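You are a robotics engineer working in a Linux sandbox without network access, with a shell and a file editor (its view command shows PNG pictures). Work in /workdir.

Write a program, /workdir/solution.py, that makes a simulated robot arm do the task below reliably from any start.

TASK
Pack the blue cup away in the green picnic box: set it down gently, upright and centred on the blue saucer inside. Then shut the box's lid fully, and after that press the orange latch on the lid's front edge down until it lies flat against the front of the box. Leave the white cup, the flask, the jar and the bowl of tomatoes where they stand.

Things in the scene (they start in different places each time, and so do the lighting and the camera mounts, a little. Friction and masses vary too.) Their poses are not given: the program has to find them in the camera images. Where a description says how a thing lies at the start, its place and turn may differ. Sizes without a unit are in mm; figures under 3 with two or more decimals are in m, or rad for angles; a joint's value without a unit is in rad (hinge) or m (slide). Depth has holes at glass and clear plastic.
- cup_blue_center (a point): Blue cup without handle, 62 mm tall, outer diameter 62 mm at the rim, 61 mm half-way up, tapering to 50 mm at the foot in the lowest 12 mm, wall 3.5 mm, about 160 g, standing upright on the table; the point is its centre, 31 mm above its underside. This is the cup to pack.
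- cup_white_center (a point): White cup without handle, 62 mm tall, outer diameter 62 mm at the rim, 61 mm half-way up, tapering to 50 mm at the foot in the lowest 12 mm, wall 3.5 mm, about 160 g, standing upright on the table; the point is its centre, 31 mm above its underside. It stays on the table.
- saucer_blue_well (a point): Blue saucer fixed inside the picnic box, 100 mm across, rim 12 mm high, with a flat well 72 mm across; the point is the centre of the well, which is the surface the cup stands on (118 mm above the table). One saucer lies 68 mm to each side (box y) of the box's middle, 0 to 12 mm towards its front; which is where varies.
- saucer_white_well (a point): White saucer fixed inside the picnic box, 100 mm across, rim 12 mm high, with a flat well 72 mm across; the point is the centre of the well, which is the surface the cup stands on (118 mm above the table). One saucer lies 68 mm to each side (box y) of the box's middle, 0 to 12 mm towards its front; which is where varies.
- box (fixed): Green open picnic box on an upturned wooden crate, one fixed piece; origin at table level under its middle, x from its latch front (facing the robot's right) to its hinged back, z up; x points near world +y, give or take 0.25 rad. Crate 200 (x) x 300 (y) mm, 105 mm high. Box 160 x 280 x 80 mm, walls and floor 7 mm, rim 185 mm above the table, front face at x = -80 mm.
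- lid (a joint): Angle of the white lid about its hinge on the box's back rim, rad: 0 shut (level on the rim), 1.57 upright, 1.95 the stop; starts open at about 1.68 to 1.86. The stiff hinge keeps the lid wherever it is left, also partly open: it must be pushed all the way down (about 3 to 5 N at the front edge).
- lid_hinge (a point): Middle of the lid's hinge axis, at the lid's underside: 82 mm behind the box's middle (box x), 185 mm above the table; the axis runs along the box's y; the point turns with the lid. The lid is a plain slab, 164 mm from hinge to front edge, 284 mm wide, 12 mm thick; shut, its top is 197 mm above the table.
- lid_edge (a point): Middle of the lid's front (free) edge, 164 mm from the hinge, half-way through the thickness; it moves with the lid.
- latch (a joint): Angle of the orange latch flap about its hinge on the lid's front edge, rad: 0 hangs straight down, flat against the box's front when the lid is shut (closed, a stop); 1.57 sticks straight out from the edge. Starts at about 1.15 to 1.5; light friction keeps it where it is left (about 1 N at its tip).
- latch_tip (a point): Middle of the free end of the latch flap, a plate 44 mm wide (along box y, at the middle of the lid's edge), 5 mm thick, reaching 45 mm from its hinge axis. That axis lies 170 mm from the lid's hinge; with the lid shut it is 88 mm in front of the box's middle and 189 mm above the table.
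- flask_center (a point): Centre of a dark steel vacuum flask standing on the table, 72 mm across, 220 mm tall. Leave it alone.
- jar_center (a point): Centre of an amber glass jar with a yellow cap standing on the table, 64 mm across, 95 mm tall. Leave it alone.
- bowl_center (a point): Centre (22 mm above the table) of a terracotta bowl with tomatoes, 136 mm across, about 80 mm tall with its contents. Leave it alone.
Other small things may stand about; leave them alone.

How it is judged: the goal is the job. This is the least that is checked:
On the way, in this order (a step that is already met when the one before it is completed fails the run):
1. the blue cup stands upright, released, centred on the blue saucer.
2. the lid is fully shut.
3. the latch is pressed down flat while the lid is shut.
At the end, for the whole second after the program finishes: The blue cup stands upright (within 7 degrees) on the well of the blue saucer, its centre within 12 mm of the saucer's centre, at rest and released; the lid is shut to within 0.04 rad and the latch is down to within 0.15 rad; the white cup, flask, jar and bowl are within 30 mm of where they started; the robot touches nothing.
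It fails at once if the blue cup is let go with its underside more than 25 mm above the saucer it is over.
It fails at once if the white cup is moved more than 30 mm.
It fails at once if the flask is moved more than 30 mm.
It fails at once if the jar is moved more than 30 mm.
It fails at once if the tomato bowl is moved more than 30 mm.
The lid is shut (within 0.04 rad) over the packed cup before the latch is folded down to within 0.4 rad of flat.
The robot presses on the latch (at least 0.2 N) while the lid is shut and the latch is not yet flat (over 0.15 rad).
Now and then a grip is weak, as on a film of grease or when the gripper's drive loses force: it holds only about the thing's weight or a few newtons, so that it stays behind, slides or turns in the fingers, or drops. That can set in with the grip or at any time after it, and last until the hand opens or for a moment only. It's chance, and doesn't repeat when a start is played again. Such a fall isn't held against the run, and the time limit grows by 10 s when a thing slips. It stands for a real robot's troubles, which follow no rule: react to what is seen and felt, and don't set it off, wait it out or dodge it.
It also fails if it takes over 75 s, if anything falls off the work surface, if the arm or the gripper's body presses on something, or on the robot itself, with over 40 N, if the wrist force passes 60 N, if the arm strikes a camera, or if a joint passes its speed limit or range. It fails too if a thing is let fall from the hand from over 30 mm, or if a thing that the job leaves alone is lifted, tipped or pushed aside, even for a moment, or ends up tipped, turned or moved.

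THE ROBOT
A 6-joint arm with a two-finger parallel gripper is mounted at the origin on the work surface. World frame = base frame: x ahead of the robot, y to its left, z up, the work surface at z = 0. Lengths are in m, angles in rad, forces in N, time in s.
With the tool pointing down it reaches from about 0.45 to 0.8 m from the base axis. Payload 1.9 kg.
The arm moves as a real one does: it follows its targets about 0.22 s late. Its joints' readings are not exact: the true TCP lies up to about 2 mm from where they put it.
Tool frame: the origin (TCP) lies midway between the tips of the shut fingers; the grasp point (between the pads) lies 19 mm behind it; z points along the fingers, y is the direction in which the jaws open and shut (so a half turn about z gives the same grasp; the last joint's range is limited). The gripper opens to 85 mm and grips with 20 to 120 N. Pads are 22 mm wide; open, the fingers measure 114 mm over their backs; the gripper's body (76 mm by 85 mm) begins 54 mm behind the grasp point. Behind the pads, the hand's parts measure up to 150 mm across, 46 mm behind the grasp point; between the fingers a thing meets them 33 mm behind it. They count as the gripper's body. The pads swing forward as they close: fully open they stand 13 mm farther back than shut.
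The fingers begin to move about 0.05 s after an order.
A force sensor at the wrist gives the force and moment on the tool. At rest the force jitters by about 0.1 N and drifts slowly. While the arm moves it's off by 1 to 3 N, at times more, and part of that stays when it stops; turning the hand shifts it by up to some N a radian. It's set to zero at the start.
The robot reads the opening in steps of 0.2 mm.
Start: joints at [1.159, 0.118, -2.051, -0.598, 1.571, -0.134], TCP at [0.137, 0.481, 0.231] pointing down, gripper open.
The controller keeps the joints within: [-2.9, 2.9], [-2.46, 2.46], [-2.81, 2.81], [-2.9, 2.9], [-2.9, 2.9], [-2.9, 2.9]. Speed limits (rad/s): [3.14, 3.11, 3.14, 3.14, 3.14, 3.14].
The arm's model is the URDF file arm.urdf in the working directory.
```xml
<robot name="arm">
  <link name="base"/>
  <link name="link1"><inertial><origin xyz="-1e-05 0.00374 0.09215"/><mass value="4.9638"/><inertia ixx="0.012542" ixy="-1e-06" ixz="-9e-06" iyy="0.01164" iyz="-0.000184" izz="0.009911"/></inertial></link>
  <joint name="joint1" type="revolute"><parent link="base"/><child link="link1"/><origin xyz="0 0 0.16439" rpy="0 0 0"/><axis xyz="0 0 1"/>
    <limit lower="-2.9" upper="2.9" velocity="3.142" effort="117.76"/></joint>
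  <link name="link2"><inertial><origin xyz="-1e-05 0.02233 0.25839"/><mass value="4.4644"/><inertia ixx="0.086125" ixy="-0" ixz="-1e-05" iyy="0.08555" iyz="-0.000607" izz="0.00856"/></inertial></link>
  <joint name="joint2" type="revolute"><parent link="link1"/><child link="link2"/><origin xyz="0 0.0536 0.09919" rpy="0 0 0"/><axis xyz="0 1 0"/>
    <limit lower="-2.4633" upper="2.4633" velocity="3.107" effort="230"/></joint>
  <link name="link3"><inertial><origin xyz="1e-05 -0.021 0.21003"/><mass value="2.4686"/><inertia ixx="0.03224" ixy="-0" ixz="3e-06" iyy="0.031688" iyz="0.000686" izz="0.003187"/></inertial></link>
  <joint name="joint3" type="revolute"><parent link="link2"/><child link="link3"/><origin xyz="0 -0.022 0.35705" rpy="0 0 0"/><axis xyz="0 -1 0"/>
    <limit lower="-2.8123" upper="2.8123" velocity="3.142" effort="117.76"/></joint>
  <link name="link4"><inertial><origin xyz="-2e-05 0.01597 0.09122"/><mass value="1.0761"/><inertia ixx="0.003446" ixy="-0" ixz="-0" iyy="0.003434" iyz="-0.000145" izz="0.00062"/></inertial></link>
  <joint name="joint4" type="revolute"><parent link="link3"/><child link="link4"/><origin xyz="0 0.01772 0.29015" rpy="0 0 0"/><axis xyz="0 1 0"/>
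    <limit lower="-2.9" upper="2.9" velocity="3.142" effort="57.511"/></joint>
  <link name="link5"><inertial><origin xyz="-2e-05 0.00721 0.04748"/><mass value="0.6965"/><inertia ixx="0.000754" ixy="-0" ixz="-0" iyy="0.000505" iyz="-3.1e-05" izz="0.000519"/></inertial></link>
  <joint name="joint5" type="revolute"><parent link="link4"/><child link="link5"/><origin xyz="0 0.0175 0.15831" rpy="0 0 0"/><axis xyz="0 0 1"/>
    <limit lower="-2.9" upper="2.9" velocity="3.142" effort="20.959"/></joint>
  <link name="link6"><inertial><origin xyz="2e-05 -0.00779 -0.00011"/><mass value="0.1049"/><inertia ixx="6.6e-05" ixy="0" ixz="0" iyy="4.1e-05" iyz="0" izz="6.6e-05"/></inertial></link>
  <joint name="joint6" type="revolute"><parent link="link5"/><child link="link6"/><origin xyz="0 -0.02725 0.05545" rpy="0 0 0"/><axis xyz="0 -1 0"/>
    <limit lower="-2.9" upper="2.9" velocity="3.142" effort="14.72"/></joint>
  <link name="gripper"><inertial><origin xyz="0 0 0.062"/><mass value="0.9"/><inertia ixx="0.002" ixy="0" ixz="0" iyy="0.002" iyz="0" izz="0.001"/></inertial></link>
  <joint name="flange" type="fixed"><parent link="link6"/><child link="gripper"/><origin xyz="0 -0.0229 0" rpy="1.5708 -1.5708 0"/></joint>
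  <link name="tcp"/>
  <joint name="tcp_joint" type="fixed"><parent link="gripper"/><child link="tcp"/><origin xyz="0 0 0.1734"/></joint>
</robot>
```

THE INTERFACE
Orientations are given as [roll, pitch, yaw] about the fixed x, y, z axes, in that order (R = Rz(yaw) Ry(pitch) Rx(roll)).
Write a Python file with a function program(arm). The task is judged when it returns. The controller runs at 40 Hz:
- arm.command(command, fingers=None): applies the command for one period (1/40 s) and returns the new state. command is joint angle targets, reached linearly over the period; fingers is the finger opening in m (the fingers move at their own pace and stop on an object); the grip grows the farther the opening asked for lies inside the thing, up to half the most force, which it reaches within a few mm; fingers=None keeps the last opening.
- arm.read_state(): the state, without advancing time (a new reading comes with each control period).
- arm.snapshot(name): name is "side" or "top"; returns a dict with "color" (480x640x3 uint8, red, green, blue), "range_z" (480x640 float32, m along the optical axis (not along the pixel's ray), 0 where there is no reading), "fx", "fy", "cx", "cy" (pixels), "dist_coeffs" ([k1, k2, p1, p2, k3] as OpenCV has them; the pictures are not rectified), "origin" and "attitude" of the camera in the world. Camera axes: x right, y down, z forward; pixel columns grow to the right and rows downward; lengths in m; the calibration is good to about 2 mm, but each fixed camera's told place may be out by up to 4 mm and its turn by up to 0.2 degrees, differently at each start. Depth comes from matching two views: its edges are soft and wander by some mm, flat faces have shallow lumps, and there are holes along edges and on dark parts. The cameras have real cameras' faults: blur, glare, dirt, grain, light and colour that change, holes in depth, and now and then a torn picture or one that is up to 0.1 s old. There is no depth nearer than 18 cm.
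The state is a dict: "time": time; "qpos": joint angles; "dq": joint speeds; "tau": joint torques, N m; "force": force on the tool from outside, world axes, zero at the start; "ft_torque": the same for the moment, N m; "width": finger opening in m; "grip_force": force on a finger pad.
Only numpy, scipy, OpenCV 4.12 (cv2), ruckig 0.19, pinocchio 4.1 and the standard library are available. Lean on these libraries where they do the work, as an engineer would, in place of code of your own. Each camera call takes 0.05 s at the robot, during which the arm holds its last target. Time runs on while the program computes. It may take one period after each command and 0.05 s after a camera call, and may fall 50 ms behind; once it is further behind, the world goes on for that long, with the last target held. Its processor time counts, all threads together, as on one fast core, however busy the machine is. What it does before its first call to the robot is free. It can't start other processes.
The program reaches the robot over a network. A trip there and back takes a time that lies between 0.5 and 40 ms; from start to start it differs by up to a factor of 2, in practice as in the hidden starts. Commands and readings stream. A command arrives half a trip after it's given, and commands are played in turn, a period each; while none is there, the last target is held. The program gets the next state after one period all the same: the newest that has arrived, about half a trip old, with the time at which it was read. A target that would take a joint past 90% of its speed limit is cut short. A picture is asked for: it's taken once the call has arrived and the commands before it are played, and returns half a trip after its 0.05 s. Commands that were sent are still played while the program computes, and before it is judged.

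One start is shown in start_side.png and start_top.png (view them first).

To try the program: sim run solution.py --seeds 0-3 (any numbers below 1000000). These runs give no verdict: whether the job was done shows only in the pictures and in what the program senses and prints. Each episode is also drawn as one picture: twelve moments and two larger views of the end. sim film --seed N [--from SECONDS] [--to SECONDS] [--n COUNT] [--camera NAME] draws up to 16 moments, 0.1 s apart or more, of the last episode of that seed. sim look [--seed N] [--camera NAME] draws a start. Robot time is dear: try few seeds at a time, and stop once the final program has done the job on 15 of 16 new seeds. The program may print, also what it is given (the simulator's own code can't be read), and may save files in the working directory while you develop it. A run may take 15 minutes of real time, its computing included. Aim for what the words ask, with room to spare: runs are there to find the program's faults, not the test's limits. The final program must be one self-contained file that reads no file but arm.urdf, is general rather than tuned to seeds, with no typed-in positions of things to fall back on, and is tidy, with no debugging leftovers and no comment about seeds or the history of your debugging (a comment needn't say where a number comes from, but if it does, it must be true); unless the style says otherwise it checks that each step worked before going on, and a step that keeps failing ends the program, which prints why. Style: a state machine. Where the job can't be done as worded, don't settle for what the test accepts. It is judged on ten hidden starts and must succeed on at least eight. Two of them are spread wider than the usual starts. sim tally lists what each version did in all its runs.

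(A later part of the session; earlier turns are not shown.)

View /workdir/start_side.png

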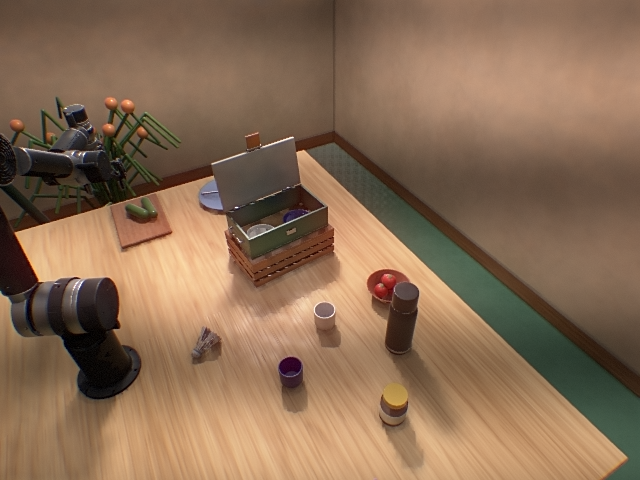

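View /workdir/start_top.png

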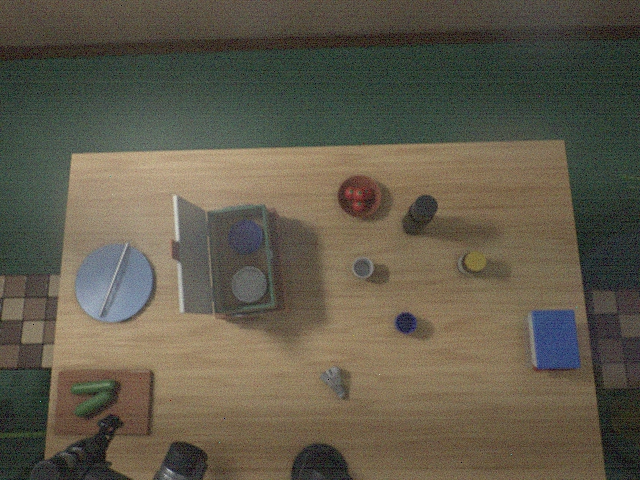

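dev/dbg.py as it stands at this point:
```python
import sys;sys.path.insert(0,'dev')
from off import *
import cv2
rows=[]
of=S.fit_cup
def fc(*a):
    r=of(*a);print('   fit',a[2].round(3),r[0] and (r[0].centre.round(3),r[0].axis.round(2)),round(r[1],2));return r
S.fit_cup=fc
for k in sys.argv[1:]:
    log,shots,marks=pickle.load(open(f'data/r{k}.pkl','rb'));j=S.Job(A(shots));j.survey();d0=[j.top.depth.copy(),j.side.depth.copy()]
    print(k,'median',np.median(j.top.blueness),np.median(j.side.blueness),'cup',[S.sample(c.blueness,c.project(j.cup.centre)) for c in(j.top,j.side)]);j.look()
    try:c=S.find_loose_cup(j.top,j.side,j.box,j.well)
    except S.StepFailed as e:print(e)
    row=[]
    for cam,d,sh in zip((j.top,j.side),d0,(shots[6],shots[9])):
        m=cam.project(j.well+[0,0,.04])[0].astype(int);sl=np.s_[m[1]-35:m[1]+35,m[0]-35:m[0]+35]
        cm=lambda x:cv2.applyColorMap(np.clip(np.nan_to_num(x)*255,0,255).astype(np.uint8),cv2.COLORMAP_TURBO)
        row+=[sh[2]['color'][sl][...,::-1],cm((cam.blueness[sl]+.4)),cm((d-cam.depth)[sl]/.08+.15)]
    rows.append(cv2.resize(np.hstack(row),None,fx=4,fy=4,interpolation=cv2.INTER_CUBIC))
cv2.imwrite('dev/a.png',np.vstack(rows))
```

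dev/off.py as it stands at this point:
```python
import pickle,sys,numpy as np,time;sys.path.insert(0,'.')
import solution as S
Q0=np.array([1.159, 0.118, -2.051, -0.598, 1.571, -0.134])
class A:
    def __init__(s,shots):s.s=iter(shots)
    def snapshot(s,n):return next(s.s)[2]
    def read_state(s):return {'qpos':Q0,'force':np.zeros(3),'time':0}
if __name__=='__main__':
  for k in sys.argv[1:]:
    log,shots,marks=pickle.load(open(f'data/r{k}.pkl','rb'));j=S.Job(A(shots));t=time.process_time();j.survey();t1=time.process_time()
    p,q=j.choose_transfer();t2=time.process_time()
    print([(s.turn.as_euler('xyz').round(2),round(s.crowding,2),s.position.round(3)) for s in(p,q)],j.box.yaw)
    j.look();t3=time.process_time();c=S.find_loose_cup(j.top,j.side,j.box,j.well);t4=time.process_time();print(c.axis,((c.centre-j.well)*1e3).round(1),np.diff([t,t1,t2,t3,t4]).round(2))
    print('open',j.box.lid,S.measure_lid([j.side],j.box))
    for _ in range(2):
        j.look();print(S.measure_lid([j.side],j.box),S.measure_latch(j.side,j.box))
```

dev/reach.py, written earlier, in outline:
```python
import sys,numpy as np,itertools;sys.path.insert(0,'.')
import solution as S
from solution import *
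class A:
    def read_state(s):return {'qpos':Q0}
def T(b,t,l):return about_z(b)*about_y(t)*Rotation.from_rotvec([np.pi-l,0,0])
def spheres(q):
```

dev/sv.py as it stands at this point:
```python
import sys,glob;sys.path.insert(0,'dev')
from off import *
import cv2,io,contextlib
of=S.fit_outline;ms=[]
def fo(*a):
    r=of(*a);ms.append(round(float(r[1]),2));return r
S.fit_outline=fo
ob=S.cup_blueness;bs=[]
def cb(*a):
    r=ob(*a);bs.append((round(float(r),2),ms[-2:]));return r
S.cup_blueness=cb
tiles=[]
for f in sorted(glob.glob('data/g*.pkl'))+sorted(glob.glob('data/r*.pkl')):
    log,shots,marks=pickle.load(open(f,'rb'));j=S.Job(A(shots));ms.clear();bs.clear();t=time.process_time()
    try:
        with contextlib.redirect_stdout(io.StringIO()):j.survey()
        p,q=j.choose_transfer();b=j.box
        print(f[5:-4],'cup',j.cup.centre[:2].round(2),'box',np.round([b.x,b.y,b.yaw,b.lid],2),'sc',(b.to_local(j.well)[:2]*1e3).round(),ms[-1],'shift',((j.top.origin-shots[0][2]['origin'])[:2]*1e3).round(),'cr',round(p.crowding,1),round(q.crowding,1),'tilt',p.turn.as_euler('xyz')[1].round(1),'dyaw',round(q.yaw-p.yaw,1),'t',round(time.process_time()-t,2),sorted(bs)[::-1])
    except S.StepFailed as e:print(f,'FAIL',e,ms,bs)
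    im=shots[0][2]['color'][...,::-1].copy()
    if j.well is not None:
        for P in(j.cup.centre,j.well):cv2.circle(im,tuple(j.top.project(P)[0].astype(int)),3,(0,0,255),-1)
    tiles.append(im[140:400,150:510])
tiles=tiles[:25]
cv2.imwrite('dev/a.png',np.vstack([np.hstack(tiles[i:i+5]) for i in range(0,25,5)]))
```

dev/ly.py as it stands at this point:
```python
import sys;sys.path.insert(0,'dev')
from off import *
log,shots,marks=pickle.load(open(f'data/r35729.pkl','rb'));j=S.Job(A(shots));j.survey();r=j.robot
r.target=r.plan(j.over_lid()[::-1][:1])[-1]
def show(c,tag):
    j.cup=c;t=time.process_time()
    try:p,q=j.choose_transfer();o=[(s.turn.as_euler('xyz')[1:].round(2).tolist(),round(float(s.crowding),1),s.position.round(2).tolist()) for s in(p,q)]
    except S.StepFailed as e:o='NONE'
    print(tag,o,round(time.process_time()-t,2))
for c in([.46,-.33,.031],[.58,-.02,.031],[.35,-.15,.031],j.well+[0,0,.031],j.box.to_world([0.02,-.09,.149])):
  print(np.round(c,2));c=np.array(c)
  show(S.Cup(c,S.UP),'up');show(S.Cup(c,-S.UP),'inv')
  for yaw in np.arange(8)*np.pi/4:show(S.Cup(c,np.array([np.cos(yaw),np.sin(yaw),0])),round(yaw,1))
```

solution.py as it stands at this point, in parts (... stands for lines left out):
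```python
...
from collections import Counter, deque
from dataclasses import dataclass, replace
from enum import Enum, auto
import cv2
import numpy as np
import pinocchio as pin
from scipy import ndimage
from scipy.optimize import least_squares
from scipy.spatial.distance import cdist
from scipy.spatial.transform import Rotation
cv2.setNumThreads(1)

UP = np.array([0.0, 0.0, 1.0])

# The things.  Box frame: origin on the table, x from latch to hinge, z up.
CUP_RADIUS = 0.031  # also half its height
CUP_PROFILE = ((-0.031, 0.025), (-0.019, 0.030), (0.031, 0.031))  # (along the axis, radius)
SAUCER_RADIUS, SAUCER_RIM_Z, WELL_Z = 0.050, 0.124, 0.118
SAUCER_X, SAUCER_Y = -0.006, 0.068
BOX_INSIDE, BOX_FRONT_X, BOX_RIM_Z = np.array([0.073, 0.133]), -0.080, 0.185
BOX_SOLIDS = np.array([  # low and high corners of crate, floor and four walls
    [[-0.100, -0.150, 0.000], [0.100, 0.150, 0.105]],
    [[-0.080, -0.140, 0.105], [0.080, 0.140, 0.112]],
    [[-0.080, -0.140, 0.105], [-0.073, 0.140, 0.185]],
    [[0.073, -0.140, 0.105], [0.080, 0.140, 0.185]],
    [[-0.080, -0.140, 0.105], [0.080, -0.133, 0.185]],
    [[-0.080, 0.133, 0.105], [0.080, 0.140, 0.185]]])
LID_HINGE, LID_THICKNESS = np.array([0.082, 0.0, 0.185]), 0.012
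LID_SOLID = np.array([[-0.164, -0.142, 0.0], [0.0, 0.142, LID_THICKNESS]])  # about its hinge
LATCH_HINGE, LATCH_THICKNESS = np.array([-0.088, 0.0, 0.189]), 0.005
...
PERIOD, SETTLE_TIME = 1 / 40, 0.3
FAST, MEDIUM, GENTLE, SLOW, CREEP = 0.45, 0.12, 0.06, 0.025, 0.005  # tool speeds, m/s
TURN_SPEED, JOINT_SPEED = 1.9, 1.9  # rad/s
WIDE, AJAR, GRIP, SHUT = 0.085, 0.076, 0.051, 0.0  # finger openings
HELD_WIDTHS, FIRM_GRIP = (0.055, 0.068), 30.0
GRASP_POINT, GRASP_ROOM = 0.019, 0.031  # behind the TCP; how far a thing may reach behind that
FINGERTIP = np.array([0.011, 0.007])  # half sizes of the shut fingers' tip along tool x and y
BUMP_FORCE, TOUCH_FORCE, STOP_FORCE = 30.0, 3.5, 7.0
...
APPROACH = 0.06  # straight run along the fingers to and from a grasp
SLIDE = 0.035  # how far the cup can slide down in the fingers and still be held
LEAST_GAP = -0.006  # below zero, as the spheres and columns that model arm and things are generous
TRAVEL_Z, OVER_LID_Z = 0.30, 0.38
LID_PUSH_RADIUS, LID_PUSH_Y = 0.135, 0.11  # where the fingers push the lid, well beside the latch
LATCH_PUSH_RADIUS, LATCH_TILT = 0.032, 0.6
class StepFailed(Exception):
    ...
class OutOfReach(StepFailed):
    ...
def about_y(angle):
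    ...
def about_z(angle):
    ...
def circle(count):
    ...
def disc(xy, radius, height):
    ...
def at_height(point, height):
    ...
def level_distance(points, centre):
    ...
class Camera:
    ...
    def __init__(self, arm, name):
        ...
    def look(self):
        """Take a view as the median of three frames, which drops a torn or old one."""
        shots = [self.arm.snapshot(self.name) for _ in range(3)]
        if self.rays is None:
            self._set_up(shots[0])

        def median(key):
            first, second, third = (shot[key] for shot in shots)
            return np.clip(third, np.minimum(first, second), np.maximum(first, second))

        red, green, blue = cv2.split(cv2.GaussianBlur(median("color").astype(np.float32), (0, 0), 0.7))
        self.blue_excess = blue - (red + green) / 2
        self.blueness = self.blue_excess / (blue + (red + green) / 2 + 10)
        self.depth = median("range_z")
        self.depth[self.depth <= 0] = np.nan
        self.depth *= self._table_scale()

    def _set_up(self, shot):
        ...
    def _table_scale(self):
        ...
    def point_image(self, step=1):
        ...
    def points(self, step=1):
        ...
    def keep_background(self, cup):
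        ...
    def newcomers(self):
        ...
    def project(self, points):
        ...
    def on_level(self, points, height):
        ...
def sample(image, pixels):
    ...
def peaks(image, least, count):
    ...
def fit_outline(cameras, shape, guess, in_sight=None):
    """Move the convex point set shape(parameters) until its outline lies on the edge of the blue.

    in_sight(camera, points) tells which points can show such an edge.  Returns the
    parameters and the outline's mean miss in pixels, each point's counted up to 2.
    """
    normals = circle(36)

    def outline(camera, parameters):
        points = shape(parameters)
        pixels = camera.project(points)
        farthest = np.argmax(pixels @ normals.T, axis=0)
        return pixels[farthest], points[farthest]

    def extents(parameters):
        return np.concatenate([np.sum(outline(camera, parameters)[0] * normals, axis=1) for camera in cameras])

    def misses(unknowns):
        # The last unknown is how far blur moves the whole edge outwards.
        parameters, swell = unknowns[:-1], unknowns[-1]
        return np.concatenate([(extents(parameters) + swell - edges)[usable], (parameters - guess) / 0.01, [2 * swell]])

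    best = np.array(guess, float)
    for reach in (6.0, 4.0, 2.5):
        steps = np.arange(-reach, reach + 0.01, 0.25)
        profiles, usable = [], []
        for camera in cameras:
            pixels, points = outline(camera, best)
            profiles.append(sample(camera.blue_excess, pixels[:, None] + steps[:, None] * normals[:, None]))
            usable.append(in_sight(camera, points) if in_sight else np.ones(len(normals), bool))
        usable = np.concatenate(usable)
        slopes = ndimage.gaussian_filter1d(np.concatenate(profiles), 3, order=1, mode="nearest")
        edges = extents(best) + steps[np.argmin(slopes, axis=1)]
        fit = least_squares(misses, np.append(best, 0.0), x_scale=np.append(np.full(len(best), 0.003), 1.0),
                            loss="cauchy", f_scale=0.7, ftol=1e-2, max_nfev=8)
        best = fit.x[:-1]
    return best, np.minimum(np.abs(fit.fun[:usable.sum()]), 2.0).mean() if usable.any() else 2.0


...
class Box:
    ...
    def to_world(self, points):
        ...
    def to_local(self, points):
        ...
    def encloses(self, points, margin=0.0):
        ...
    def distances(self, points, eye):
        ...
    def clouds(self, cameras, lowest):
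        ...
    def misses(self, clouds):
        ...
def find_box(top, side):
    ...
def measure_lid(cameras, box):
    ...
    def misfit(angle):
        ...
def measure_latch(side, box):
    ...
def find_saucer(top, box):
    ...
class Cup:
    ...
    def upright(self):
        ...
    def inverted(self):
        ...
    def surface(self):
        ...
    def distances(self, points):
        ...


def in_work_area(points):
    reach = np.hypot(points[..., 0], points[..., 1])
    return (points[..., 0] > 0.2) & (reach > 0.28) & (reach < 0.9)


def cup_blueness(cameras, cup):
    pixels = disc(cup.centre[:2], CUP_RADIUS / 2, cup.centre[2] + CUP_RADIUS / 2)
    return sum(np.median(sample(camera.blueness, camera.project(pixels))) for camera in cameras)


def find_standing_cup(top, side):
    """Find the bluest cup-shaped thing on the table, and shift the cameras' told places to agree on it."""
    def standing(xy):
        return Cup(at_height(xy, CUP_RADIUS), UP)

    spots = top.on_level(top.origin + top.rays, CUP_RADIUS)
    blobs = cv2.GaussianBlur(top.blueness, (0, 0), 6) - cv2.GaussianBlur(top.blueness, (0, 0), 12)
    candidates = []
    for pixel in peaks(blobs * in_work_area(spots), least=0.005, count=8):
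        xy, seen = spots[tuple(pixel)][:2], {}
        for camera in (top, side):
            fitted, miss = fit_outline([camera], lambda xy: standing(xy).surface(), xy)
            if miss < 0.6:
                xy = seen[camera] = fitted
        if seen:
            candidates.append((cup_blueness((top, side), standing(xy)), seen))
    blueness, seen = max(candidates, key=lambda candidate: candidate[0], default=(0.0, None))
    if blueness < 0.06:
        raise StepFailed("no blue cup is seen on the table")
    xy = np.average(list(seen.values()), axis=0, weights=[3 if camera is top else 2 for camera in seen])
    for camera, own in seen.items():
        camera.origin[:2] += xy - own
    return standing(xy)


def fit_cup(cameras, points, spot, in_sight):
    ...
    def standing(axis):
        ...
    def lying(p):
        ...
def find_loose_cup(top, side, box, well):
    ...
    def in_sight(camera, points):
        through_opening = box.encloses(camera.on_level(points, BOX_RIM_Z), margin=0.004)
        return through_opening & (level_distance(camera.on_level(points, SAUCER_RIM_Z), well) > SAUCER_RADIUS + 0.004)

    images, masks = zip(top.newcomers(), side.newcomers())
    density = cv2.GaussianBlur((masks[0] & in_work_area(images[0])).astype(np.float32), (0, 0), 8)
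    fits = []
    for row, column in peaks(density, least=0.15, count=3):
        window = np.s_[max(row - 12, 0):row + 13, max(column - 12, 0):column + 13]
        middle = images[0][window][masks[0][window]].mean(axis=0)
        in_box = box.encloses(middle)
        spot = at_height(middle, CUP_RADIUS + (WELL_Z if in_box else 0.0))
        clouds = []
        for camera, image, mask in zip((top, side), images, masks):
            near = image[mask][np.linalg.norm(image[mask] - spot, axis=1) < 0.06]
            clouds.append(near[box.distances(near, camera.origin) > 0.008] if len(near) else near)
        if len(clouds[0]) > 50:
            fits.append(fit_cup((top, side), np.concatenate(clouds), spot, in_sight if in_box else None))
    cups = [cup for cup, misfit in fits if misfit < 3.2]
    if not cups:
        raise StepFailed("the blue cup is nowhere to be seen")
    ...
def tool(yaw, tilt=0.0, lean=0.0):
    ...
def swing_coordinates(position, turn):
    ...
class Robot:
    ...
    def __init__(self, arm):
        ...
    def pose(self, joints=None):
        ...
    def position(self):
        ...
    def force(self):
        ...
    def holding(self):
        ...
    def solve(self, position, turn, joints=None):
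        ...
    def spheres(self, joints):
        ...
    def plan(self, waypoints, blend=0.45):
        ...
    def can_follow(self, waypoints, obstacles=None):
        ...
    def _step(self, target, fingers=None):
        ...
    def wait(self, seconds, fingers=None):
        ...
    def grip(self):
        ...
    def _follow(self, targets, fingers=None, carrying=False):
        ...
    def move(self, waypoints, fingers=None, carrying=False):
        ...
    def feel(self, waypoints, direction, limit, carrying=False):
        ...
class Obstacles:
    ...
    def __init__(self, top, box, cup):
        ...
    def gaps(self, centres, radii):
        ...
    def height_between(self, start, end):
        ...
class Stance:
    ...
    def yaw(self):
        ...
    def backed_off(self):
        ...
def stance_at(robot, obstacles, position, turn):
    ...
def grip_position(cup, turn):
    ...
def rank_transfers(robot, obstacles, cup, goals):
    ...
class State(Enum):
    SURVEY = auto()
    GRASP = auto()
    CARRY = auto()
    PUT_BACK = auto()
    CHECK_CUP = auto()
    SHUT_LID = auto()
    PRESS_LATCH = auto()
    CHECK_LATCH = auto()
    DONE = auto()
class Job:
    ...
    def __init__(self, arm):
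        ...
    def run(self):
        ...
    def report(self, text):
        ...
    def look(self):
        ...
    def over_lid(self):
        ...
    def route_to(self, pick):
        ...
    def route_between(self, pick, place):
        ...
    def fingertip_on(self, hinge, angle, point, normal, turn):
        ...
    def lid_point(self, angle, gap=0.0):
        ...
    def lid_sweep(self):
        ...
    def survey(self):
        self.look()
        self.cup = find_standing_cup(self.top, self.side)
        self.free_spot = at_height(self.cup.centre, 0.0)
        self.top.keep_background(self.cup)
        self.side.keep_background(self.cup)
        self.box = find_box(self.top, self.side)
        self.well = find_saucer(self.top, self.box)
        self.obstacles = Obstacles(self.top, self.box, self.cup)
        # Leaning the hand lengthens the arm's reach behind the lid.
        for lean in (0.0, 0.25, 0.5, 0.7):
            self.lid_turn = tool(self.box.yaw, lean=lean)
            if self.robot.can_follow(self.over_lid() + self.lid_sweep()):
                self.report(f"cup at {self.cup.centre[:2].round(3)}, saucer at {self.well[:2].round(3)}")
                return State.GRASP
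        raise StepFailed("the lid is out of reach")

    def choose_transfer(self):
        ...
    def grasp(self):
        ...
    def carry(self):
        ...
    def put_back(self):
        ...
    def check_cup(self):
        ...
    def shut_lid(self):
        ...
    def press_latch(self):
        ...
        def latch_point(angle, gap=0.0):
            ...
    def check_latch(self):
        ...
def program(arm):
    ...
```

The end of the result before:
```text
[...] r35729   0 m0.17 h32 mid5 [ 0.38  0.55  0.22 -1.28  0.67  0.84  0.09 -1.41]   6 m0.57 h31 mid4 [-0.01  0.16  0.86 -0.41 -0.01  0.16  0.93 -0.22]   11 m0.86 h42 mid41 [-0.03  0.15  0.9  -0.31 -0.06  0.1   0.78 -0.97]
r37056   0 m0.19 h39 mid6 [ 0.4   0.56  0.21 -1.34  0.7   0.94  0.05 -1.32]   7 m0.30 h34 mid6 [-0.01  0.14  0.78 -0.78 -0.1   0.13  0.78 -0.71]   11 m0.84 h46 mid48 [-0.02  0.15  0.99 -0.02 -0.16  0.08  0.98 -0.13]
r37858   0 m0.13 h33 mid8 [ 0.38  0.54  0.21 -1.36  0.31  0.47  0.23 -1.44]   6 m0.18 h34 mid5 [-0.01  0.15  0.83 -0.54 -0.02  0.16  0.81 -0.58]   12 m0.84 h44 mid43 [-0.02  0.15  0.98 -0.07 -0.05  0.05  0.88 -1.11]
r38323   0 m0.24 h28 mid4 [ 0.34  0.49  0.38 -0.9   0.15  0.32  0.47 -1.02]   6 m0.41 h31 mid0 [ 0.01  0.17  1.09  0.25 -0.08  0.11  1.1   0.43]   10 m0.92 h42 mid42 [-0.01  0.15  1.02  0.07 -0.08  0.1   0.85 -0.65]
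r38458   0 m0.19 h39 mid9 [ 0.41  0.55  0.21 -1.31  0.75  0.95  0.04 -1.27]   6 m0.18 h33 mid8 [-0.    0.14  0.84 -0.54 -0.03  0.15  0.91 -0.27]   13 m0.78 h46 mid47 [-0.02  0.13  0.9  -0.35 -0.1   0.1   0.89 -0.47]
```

```bash
cd /workdir; python3 - <<'E'
exec(open('dev/ed.py').read())
rep("        self.blue_excess = ","        self.green = green\n        self.blue_excess = ")
between("def cup_blueness","    xy = np.average(",'''def blue_cup_score(cameras, cup):
    """How blue the cup is, and how much darker than its surroundings, which still tells in haze."""
    def median(image, camera, radius):
        return np.median(sample(image, camera.project(disc(cup.centre[:2], radius, cup.centre[2] + CUP_RADIUS / 2))))

    return sum(median(camera.blueness, camera, 0.018)
               + 0.5 * (1 - median(camera.green, camera, 0.018) / (median(camera.green, camera, 0.07) + 1))
               for camera in cameras)


def find_standing_cup(top, side):
    """Find the bluest cup-shaped thing on the table, and shift the cameras' told places to agree on it."""
    def standing(xy):
        return Cup(at_height(xy, CUP_RADIUS), UP)

    def stands_alone(xy):
        distance = level_distance(points, xy)
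        on, around = points[distance < 0.034, 2], points[(distance > 0.045) & (distance < 0.06), 2]
        return min(len(on), len(around)) > 30 and 0.02 < np.percentile(on, 90) < 0.085 and np.median(around) < 0.018

    points = top.points()
    spots = top.on_level(top.origin + top.rays, CUP_RADIUS)
    blobs = cv2.GaussianBlur(top.blueness, (0, 0), 6) - cv2.GaussianBlur(top.blueness, (0, 0), 12)
    candidates = []
    for xy in filter(stands_alone, spots[tuple(peaks(blobs * in_work_area(spots), least=0.003, count=14).T)][:, :2]):
        seen = {}
        for camera in (top, side):
            fitted, miss = fit_outline([camera], lambda xy: standing(xy).surface(), xy)
            if miss < 0.6:
                xy = seen[camera] = fitted
        if seen:
            candidates.append((blue_cup_score((top, side), standing(xy)), seen))
    candidates.sort(key=lambda candidate: -candidate[0])
    rival = candidates[1][0] if len(candidates) > 1 else WHITE_CUP_SCORE
    if not candidates or candidates[0][0] < rival + 0.06:
        raise StepFailed("no cup on the table is clearly the blue one")
    seen = candidates[0][1]
''')
rep("cup_blueness((top","blue_cup_score((top")
rep("SAUCER_RADIUS, SAUCER_RIM_Z, WELL_Z =","WHITE_CUP_SCORE = 0.3  # about the most that the white cup gets from blue_cup_score\nSAUCER_RADIUS, SAUCER_RIM_Z, WELL_Z =")
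save()
E
sed -i 's/cup_blueness/blue_cup_score/g' dev/sv.py; OMP_NUM_THREADS=1 python3 dev/sv.py | sed 's/box.*sc/sc/'
```

```text
g349787 cup [ 0.4  -0.33] sc [-14.  69.] 0.28 shift [-1. -2.] cr 0.0 0.4 tilt 0.0 dyaw -0.0 t 0.44 [(1.3, [0.21, 0.11]), (0.13, [0.43, 0.55])]
g350684 cup [ 0.61 -0.29] sc [  2. -67.] 0.12 shift [-2.  3.] cr 0.0 0.0 tilt 0.0 dyaw -0.0 t 0.41 [(1.72, [0.18, 0.19]), (0.11, [0.27, 0.69])]
g351564 cup [ 0.63 -0.25] sc [-4. 68.] 0.12 shift [ 3. -1.] cr 0.0 0.1 tilt 0.0 dyaw -0.0 t 0.4 [(1.69, [0.21, 0.15]), (0.21, [0.26, 0.91])]
g351675 cup [ 0.5  -0.39] sc [ -8. -67.] 0.09 shift [-3. -5.] cr 0.0 0.1 tilt 0.0 dyaw -0.0 t 0.44 [(1.07, [0.17, 0.38]), (-0.04, [0.3, 0.47])]
g352363 cup [ 0.53 -0.35] sc [-10. -68.] 0.15 shift [-0. -3.] cr 0.0 0.2 tilt 0.0 dyaw 0.0 t 0.41 [(1.58, [0.22, 0.18]), (0.13, [0.3, 0.67])]
g354432 cup [ 0.43 -0.23] sc [-10. -68.] 0.12 shift [ 0. -1.] cr 0.0 0.1 tilt 0.0 dyaw 0.0 t 0.4 [(1.17, [0.17, 0.15]), (0.23, [0.32, 0.68])]
g355736 cup [ 0.55 -0.13] sc [-3. 69.] 0.12 shift [-2. -3.] cr 0.0 0.0 tilt 0.0 dyaw -0.0 t 0.44 [(1.08, [0.22, 0.17]), (0.24, [0.09, 0.56])]
g357042 cup [ 0.57 -0.21] sc [-6. 70.] 0.1 shift [-3. -1.] cr 0.0 0.1 tilt 0.0 dyaw 0.0 t 0.41 [(1.57, [0.25, 0.11]), (0.01, [0.46, 0.63])]
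g360754 cup [ 0.41 -0.33] sc [-7. 68.] 0.12 shift [2. 2.] cr 0.0 0.1 tilt 0.0 dyaw -0.0 t 0.41 [(1.52, [0.13, 0.2]), (-0.06, [0.44, 0.67])]
g361812 cup [ 0.64 -0.19] sc [-6. 69.] 0.14 shift [-0.  4.] cr 0.0 0.1 tilt 0.0 dyaw -0.0 t 0.41 [(1.28, [0.29, 0.16]), (0.26, [0.22, 0.48])]
g361957 cup [ 0.54 -0.13] sc [-6. 71.] 0.1 shift [ 2. -1.] cr 0.0 0.1 tilt 0.0 dyaw -0.0 t 0.41 [(1.0, [0.28, 0.2]), (0.03, [0.1, 0.49])]
g362350 cup [ 0.56 -0.1 ] sc [ -5. -67.] 0.09 shift [ 5. -0.] cr 0.0 0.0 tilt 0.0 dyaw -0.0 t 0.39 [(1.59, [0.28, 0.11]), (0.1, [0.21, 0.43])]
g362644 cup [ 0.55 -0.26] sc [-7. 70.] 0.11 shift [-1. -1.] cr 0.0 0.2 tilt 0.0 dyaw 0.0 t 0.41 [(1.29, [0.19, 0.17]), (0.04, [0.22, 0.43])]
g363405 cup [ 0.52 -0.33] sc [-11. -66.] 0.13 shift [-1. -3.] cr 0.0 0.1 tilt 0.0 dyaw -0.0 t 0.42 [(0.57, [0.24, 0.16]), (0.2, [0.51, 0.73]), (0.04, [0.8, 0.49])]
g367828 cup [ 0.5  -0.35] sc [ -6. -67.] 0.14 shift [-2. -1.] cr 0.0 0.1 tilt 0.0 dyaw -0.0 t 0.41 [(1.2, [0.21, 0.27]), (0.2, [0.26, 0.51])]
g369442 cup [ 0.54 -0.27] sc [ -7. -68.] 0.12 shift [-3.  1.] cr 0.0 0.2 tilt 0.0 dyaw -0.0 t 0.41 [(1.14, [0.19, 0.1]), (0.21, [0.3, 0.44])]
g372159 cup [ 0.54 -0.39] sc [ -8. -68.] 0.15 shift [ 2. -2.] cr 0.0 0.2 tilt 0.0 dyaw -0.0 t 0.43 [(1.8, [0.16, 0.21]), (0.17, [0.3, 0.58]), (0.12, [0.97, 0.49])]
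g373400 cup [ 0.53 -0.18] sc [-10.  71.] 0.12 shift [1. 3.] cr 0.0 0.3 tilt 0.0 dyaw -0.0 t 0.43 [(1.62, [0.24, 0.12]), (0.27, [0.84, 0.55]), (0.21, [0.2, 0.41]), (0.13, [0.8, 0.46])]
g373604 cup [ 0.44 -0.29] sc [-1. 68.] 0.11 shift [-1.  1.] cr 0.0 0.1 tilt 0.0 dyaw -0.0 t 0.41 [(1.57, [0.14, 0.19]), (0.19, [0.22, 0.54]), (-0.32, [0.7, 0.47])]
g380738 cup [ 0.53 -0.38] sc [-10. -66.] 0.09 shift [-1. -1.] cr 0.0 0.1 tilt 0.0 dyaw -0.0 t 0.41 [(1.6, [0.18, 0.36]), (0.15, [0.29, 0.44])]
g383213 cup [ 0.49 -0.3 ] sc [-13. -65.] 0.09 shift [ 0. -0.] cr 0.0 0.2 tilt 0.0 dyaw 0.0 t 0.42 [(1.41, [0.13, 0.2]), (0.21, [0.24, 0.67])]
g384791 cup [ 0.6  -0.22] sc [-3. 66.] 0.14 shift [2. 3.] cr 0.0 0.0 tilt 0.0 dyaw 0.0 t 0.41 [(1.58, [0.21, 0.15]), (0.2, [0.19, 0.54])]
g385127 cup [ 0.7  -0.05] sc [-5. 71.] 0.14 shift [1. 3.] cr 0.1 0.1 tilt 0.0 dyaw -0.3 t 0.41 [(0.8, [0.36, 0.21]), (0.22, [0.21, 0.55])]
g385266 cup [ 0.58 -0.21] sc [ -7. -67.] 0.1 shift [ 2. -1.] cr 0.0 0.1 tilt 0.0 dyaw -0.0 t 0.42 [(0.44, [0.22, 0.21]), (0.19, [0.28, 0.58])]
r34492 cup [ 0.52 -0.21] sc [ -3. -67.] 0.15 shift [-1.  1.] cr 0.0 0.0 tilt 0.0 dyaw -0.0 t 0.42 [(1.38, [0.16, 0.15]), (0.2, [0.16, 0.5])]
r34826 cup [ 0.43 -0.38] sc [-13. -67.] 0.09 shift [ 0. -1.] cr 0.0 0.3 tilt 0.0 dyaw -0.0 t 0.41 [(1.56, [0.17, 0.21]), (-0.29, [0.47, 0.98])]
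r35463 cup [ 0.55 -0.08] sc [-10. -68.] 0.12 shift [2. 1.] cr 0.0 0.2 tilt 0.0 dyaw 0.0 t 0.42 [(0.79, [0.28, 0.24]), (0.16, [0.23, 0.46])]
r35568 cup [ 0.53 -0.28] sc [ -2. -68.] 0.16 shift [-4.  1.] cr 0.0 0.0 tilt 0.0 dyaw -0.0 t 0.4 [(1.13, [0.26, 0.12]), (0.13, [0.26, 0.41])]
r35653 cup [ 0.39 -0.39] sc [-13.  68.] 0.19 shift [ 0. -1.] cr 0.0 0.3 tilt 0.0 dyaw -0.0 t 0.43 [(1.68, [0.21, 0.31]), (0.28, [0.45, 0.71])]
r35729 cup [ 0.46 -0.22] sc [-6. 70.] 0.13 shift [-1.  1.] cr 0.0 0.1 tilt 0.0 dyaw -0.0 t 0.41 [(1.72, [0.17, 0.12]), (0.05, [0.57, 0.57])]
r37056 cup [ 0.5  -0.38] sc [-11.  71.] 0.12 shift [-1.  0.] cr 0.0 0.3 tilt 0.0 dyaw -0.0 t 0.4 [(1.81, [0.19, 0.19]), (0.09, [0.3, 0.57])]
r37858 cup [ 0.48 -0.24] sc [ -8. -67.] 0.13 shift [-1. -2.] cr 0.0 0.2 tilt 0.0 dyaw -0.0 t 0.4 [(1.35, [0.13, 0.11]), (0.14, [0.18, 0.59])]
r38323 cup [ 0.47 -0.22] sc [ -3. -67.] 0.12 shift [-1.  3.] cr 0.0 0.0 tilt 0.0 dyaw 0.0 t 0.43 [(1.03, [0.24, 0.23]), (-0.06, [0.41, 0.51])]
r38458 cup [ 0.56 -0.37] sc [-0. 71.] 0.11 shift [1. 2.] cr 0.0 0.1 tilt 0.0 dyaw -0.0 t 0.4 [(1.78, [0.19, 0.22]), (0.04, [0.18, 0.43])]
```

```bash
cd /workdir; python3 - <<'E'
exec(open('dev/ed.py').read())
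rep('''        edges = extents(best) + steps[np.argmin(slopes, axis=1)]
''','''        shifts = steps[np.argmin(slopes, axis=1)]
        edges = extents(best) + shifts
''')
rep('''    return best, np.minimum(np.abs(fit.fun[:usable.sum()]), 2.0).mean() if usable.any() else 2.0
''','''    on_edge = (np.abs(shifts) < reach)[usable]
    miss = np.where(on_edge, np.minimum(np.abs(fit.fun[:usable.sum()]), 2.0), 2.0)
    return best, miss.mean() if usable.any() else 2.0
''')
between("    def stands_alone","    points = top.points()\n    spots",'''    def low_hollow_thing(xy):
        distance = level_distance(points, xy)
        middle, whole, around = (points[(distance >= near) & (distance < far), 2]
                                 for near, far in ((0.0, 0.014), (0.0, 0.034), (0.045, 0.06)))
        return (min(len(middle), len(around)) > 10 and 0.02 < np.percentile(whole, 90) < 0.085
                and np.percentile(middle, 25) < 0.022 and np.median(around) < 0.018)

''')
rep("    for xy in filter(stands_alone, spots[tuple(peaks(blobs * in_work_area(spots), least=0.003, count=14).T)][:, :2]):\n",
"    guesses = [spots[row, column, :2] for row, column in peaks(blobs * in_work_area(spots), least=0.003, count=14)]\n    for xy in filter(low_hollow_thing, guesses):\n")
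rep("if miss < 0.6:","if miss < 0.7:")
rep("(0.0, 0.25, 0.5, 0.7)","(0.0, 0.25, -0.3, 0.5, 0.7)")
rep("# Leaning the hand lengthens the arm's reach behind the lid.","# Leaning the hand lets the arm reach the lid of a very far or very near box.")
save()
E
OMP_NUM_THREADS=1 python3 dev/sv.py | sed 's/box.*sc/sc/;s/cr.*t 0/ /'; python3 dev/dbg.py 35463 38323 35729 37056 34826 35653 38458 34492 37858 35568 | grep fit
cat > dev/wide.py <<'E'
import sys;sys.path.insert(0,'dev')
from off import *
from reach import lidclear
import io,contextlib
log,shots,marks=pickle.load(open('data/r35729.pkl','rb'));j=S.Job(A(shots));j.survey();r=j.robot
class T:
    def points(s,step):return np.array([[.9,-.6,.1]])
rng=np.random.default_rng(0);bad=0;cl=[]
for n in range(250):
    b=j.box=S.Box(rng.uniform(.40,.68),rng.uniform(-.02,.35),1.571+rng.uniform(-.33,.33),rng.uniform(1.66,1.9))
    if np.hypot(b.x,b.y)<.43:continue
    j.well=b.to_world([-.006,rng.choice([-.068,.068]),.118]);j.cup=S.Cup(np.array([rng.uniform(.35,.72),rng.uniform(-.45,-.2),.031]),S.UP)
    j.obstacles=S.Obstacles(T(),b,j.cup);r.target=Q0;tag=np.round([b.x,b.y,b.yaw,b.lid,*j.cup.centre[:2],np.hypot(*j.well[:2])],2)
    try:
        for lean in(0,.25,-.3,.5,.7):
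            j.lid_turn=S.tool(b.yaw,lean=lean)
            if r.can_follow(j.over_lid()+j.lid_sweep()):break
        else:raise S.StepFailed('lid')
        p,q=j.choose_transfer();P=r.plan(j.route_to(p)+j.route_between(p,q)+[(q.position,q.turn,.1),(q.backed_off,q.turn,.1),(S.at_height(q.position,.3),q.turn,.4)]+j.over_lid())
        cl.append((round(float(min(lidclear(b,b.lid,x) for x in P[::4])),3),lean,round(float(q.turn.as_euler('xyz')[1]),2),tag.tolist()));r.target=P[-1]
        t=S.tool(b.yaw,-.6);r.plan(j.lid_sweep()+[(S.at_height(j.lid_point(0),.3),j.lid_turn,1)]+[(b.to_world(x),t,1) for x in([-.12,0,.27],[-.09,0,.15],[-.135,0,.15],[-.135,0,.26])]+[(b.to_world([0,.11,.33]),j.lid_turn,1)])
    except S.StepFailed as e:print(tag,e)
print(len(cl),*sorted(cl)[:5],sep='\n')
E
OMP_NUM_THREADS=1 python3 dev/wide.py
```

```text
g349787 cup [ 0.4  -0.33] sc [-14.  69.] 0.28 shift [-1. -2.]  .47 [(1.3, [0.21, 0.11]), (0.13, [0.43, 0.57])]
g350684 cup [ 0.61 -0.29] sc [  2. -67.] 0.12 shift [-2.  3.]  .44 [(1.72, [0.18, 0.19]), (0.11, [0.27, 0.69])]
g351564 cup [ 0.63 -0.25] sc [-4. 68.] 0.12 shift [ 3. -1.]  .42 [(1.69, [0.21, 0.15]), (0.21, [0.26, 0.91])]
g351675 cup [ 0.5  -0.39] sc [ -8. -67.] 0.09 shift [-3. -5.]  .45 [(1.07, [0.17, 0.38]), (-0.04, [0.3, 0.47]), (-0.08, [0.87, 0.65])]
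g352363 cup [ 0.53 -0.35] sc [-10. -68.] 0.15 shift [-0. -3.]  .43 [(1.58, [0.22, 0.18]), (0.07, [0.3, 0.67])]
g354432 cup [ 0.43 -0.23] sc [-10. -68.] 0.12 shift [ 0. -1.]  .42 [(1.17, [0.17, 0.15]), (0.23, [0.32, 0.71])]
g355736 cup [ 0.55 -0.13] sc [-3. 69.] 0.12 shift [-2. -3.]  .48 [(1.08, [0.22, 0.17]), (0.24, [0.09, 0.56]), (-0.11, [1.07, 0.7])]
g357042 cup [ 0.57 -0.21] sc [-6. 70.] 0.1 shift [-3. -1.]  .44 [(1.57, [0.25, 0.11]), (-0.03, [0.46, 0.63])]
g360754 cup [ 0.41 -0.33] sc [-7. 68.] 0.12 shift [2. 2.]  .45 [(1.52, [0.13, 0.2]), (-0.17, [0.44, 0.67])]
g361812 cup [ 0.64 -0.19] sc [-6. 69.] 0.14 shift [-0.  4.]  .43 [(1.28, [0.29, 0.16]), (0.26, [0.22, 0.48]), (0.1, [0.85, 0.64])]
g361957 cup [ 0.54 -0.13] sc [-6. 71.] 0.1 shift [ 2. -1.]  .43 [(1.0, [0.28, 0.2]), (0.03, [0.1, 0.49])]
g362350 cup [ 0.56 -0.1 ] sc [ -5. -67.] 0.09 shift [ 5. -0.]  .41 [(1.59, [0.28, 0.11]), (0.1, [0.21, 0.43])]
g362644 cup [ 0.55 -0.26] sc [-7. 70.] 0.11 shift [-1. -1.]  .42 [(1.29, [0.19, 0.17]), (0.04, [0.22, 0.43])]
g363405 cup [ 0.52 -0.33] sc [-11. -66.] 0.13 shift [-1. -3.]  .44 [(0.57, [0.24, 0.16]), (0.2, [0.51, 0.73]), (0.04, [0.8, 0.49])]
g367828 cup [ 0.5  -0.35] sc [ -6. -67.] 0.14 shift [-2. -1.]  .43 [(1.2, [0.21, 0.27]), (0.2, [0.26, 0.51])]
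g369442 cup [ 0.54 -0.27] sc [ -7. -68.] 0.12 shift [-3.  1.]  .43 [(1.14, [0.19, 0.1]), (0.21, [0.3, 0.44])]
g372159 cup [ 0.54 -0.39] sc [ -8. -68.] 0.15 shift [ 2. -2.]  .45 [(1.8, [0.16, 0.21]), (0.17, [0.3, 0.68]), (0.12, [0.97, 0.5])]
g373400 cup [ 0.53 -0.18] sc [-10.  71.] 0.12 shift [1. 3.]  .45 [(1.62, [0.24, 0.12]), (0.27, [0.94, 0.55]), (0.21, [0.2, 0.41]), (0.13, [0.8, 0.56])]
g373604 cup [ 0.44 -0.29] sc [-1. 68.] 0.11 shift [-1.  1.]  .44 [(1.57, [0.14, 0.19]), (0.19, [0.22, 0.54]), (-0.01, [0.7, 0.36])]
g380738 cup [ 0.53 -0.38] sc [-10. -66.] 0.09 shift [-1. -1.]  .45 [(1.6, [0.18, 0.36]), (0.15, [0.29, 0.51])]
g383213 cup [ 0.49 -0.3 ] sc [-13. -65.] 0.09 shift [ 0. -0.]  .45 [(1.41, [0.13, 0.2]), (0.2, [0.24, 0.67]), (-0.06, [0.62, 0.7])]
g384791 cup [ 0.6  -0.22] sc [-3. 66.] 0.14 shift [2. 3.]  .44 [(1.58, [0.21, 0.15]), (0.2, [0.19, 0.54]), (-0.21, [0.68, 0.82])]
g385127 cup [ 0.7  -0.05] sc [-5. 71.] 0.14 shift [1. 3.]  .43 [(0.8, [0.36, 0.21]), (0.22, [0.21, 0.55]), (-0.09, [0.81, 0.68])]
g385266 cup [ 0.58 -0.21] sc [ -7. -67.] 0.1 shift [ 2. -1.]  .44 [(0.44, [0.22, 0.21]), (0.19, [0.28, 0.58])]
r34492 cup [ 0.52 -0.21] sc [ -3. -67.] 0.15 shift [-1.  1.]  .43 [(1.38, [0.16, 0.15]), (0.2, [0.16, 0.5])]
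r34826 cup [ 0.43 -0.38] sc [-13. -67.] 0.09 shift [ 0. -1.]  .42 [(1.56, [0.17, 0.21]), (-0.29, [0.47, 0.98])]
r35463 cup [ 0.55 -0.08] sc [-10. -68.] 0.12 shift [2. 1.]  .42 [(0.79, [0.28, 0.24]), (0.16, [0.23, 0.46]), (-0.07, [0.69, 0.8])]
r35568 cup [ 0.53 -0.28] sc [ -2. -68.] 0.16 shift [-4.  1.]  .42 [(1.13, [0.26, 0.12]), (0.13, [0.26, 0.41])]
r35653 cup [ 0.39 -0.39] sc [-13.  68.] 0.19 shift [ 0. -1.]  .46 [(1.68, [0.21, 0.31]), (0.28, [0.45, 0.8]), (0.11, [1.19, 0.62])]
r35729 cup [ 0.46 -0.22] sc [-6. 70.] 0.13 shift [-1.  1.]  .45 [(1.72, [0.17, 0.12]), (0.05, [0.57, 0.57])]
r37056 cup [ 0.5  -0.38] sc [-11.  71.] 0.12 shift [-1.  0.]  .43 [(1.81, [0.19, 0.19]), (0.09, [0.3, 0.57])]
r37858 cup [ 0.48 -0.24] sc [ -8. -67.] 0.13 shift [-1. -2.]  .43 [(1.35, [0.13, 0.11]), (0.14, [0.18, 0.62])]
r38323 cup [ 0.47 -0.22] sc [ -3. -67.] 0.12 shift [-1.  3.]  .46 [(1.03, [0.24, 0.23]), (-0.06, [0.41, 0.51])]
r38458 cup [ 0.56 -0.37] sc [-0. 71.] 0.11 shift [1. 2.]  .43 [(1.78, [0.19, 0.22]), (0.04, [0.18, 0.43])]
   fit [0.561 0.231 0.149] (array([0.558, 0.231, 0.149]), array([0., 0., 1.])) 1.71
   fit [0.59  0.052 0.149] (array([0.585, 0.051, 0.149]), array([0., 0., 1.])) 1.62
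   fit [0.558 0.193 0.149] (array([0.555, 0.184, 0.149]), array([0., 0., 1.])) 1.72
   fit [0.492 0.18  0.149] (array([0.488, 0.169, 0.149]), array([0., 0., 1.])) 1.78
   fit [0.692 0.059 0.149] (array([0.684, 0.062, 0.149]), array([0., 0., 1.])) 1.86
   fit [0.473 0.268 0.149] (array([0.472, 0.254, 0.149]), array([0., 0., 1.])) 1.66
   fit [0.569 0.058 0.149] (array([0.561, 0.049, 0.149]), array([0., 0., 1.])) 1.59
   fit [0.617 0.263 0.149] (array([0.609, 0.266, 0.149]), array([0., 0., 1.])) 1.87
   fit [ 0.448 -0.323  0.031] (array([ 0.45 , -0.323,  0.031]), array([-0.35, -0.94,  0.  ])) 1.26
   fit [ 0.608 -0.066  0.031] (array([ 0.61 , -0.068,  0.031]), array([-0.59, -0.8 ,  0.  ])) 1.59
Traceback (most recent call last):
  File "/workdir/dev/wide.py", line 3, in <module>
    from reach import lidclear
  File "/workdir/dev/reach.py", line 7, in <module>
    r=Robot(A())
  File "/workdir/solution.py", line 482, in __init__
    self.forces = deque([np.array(self.state["force"])], maxlen=3)
                                  ~~~~~~~~~~^^^^^^^^^
KeyError: 'force'
```

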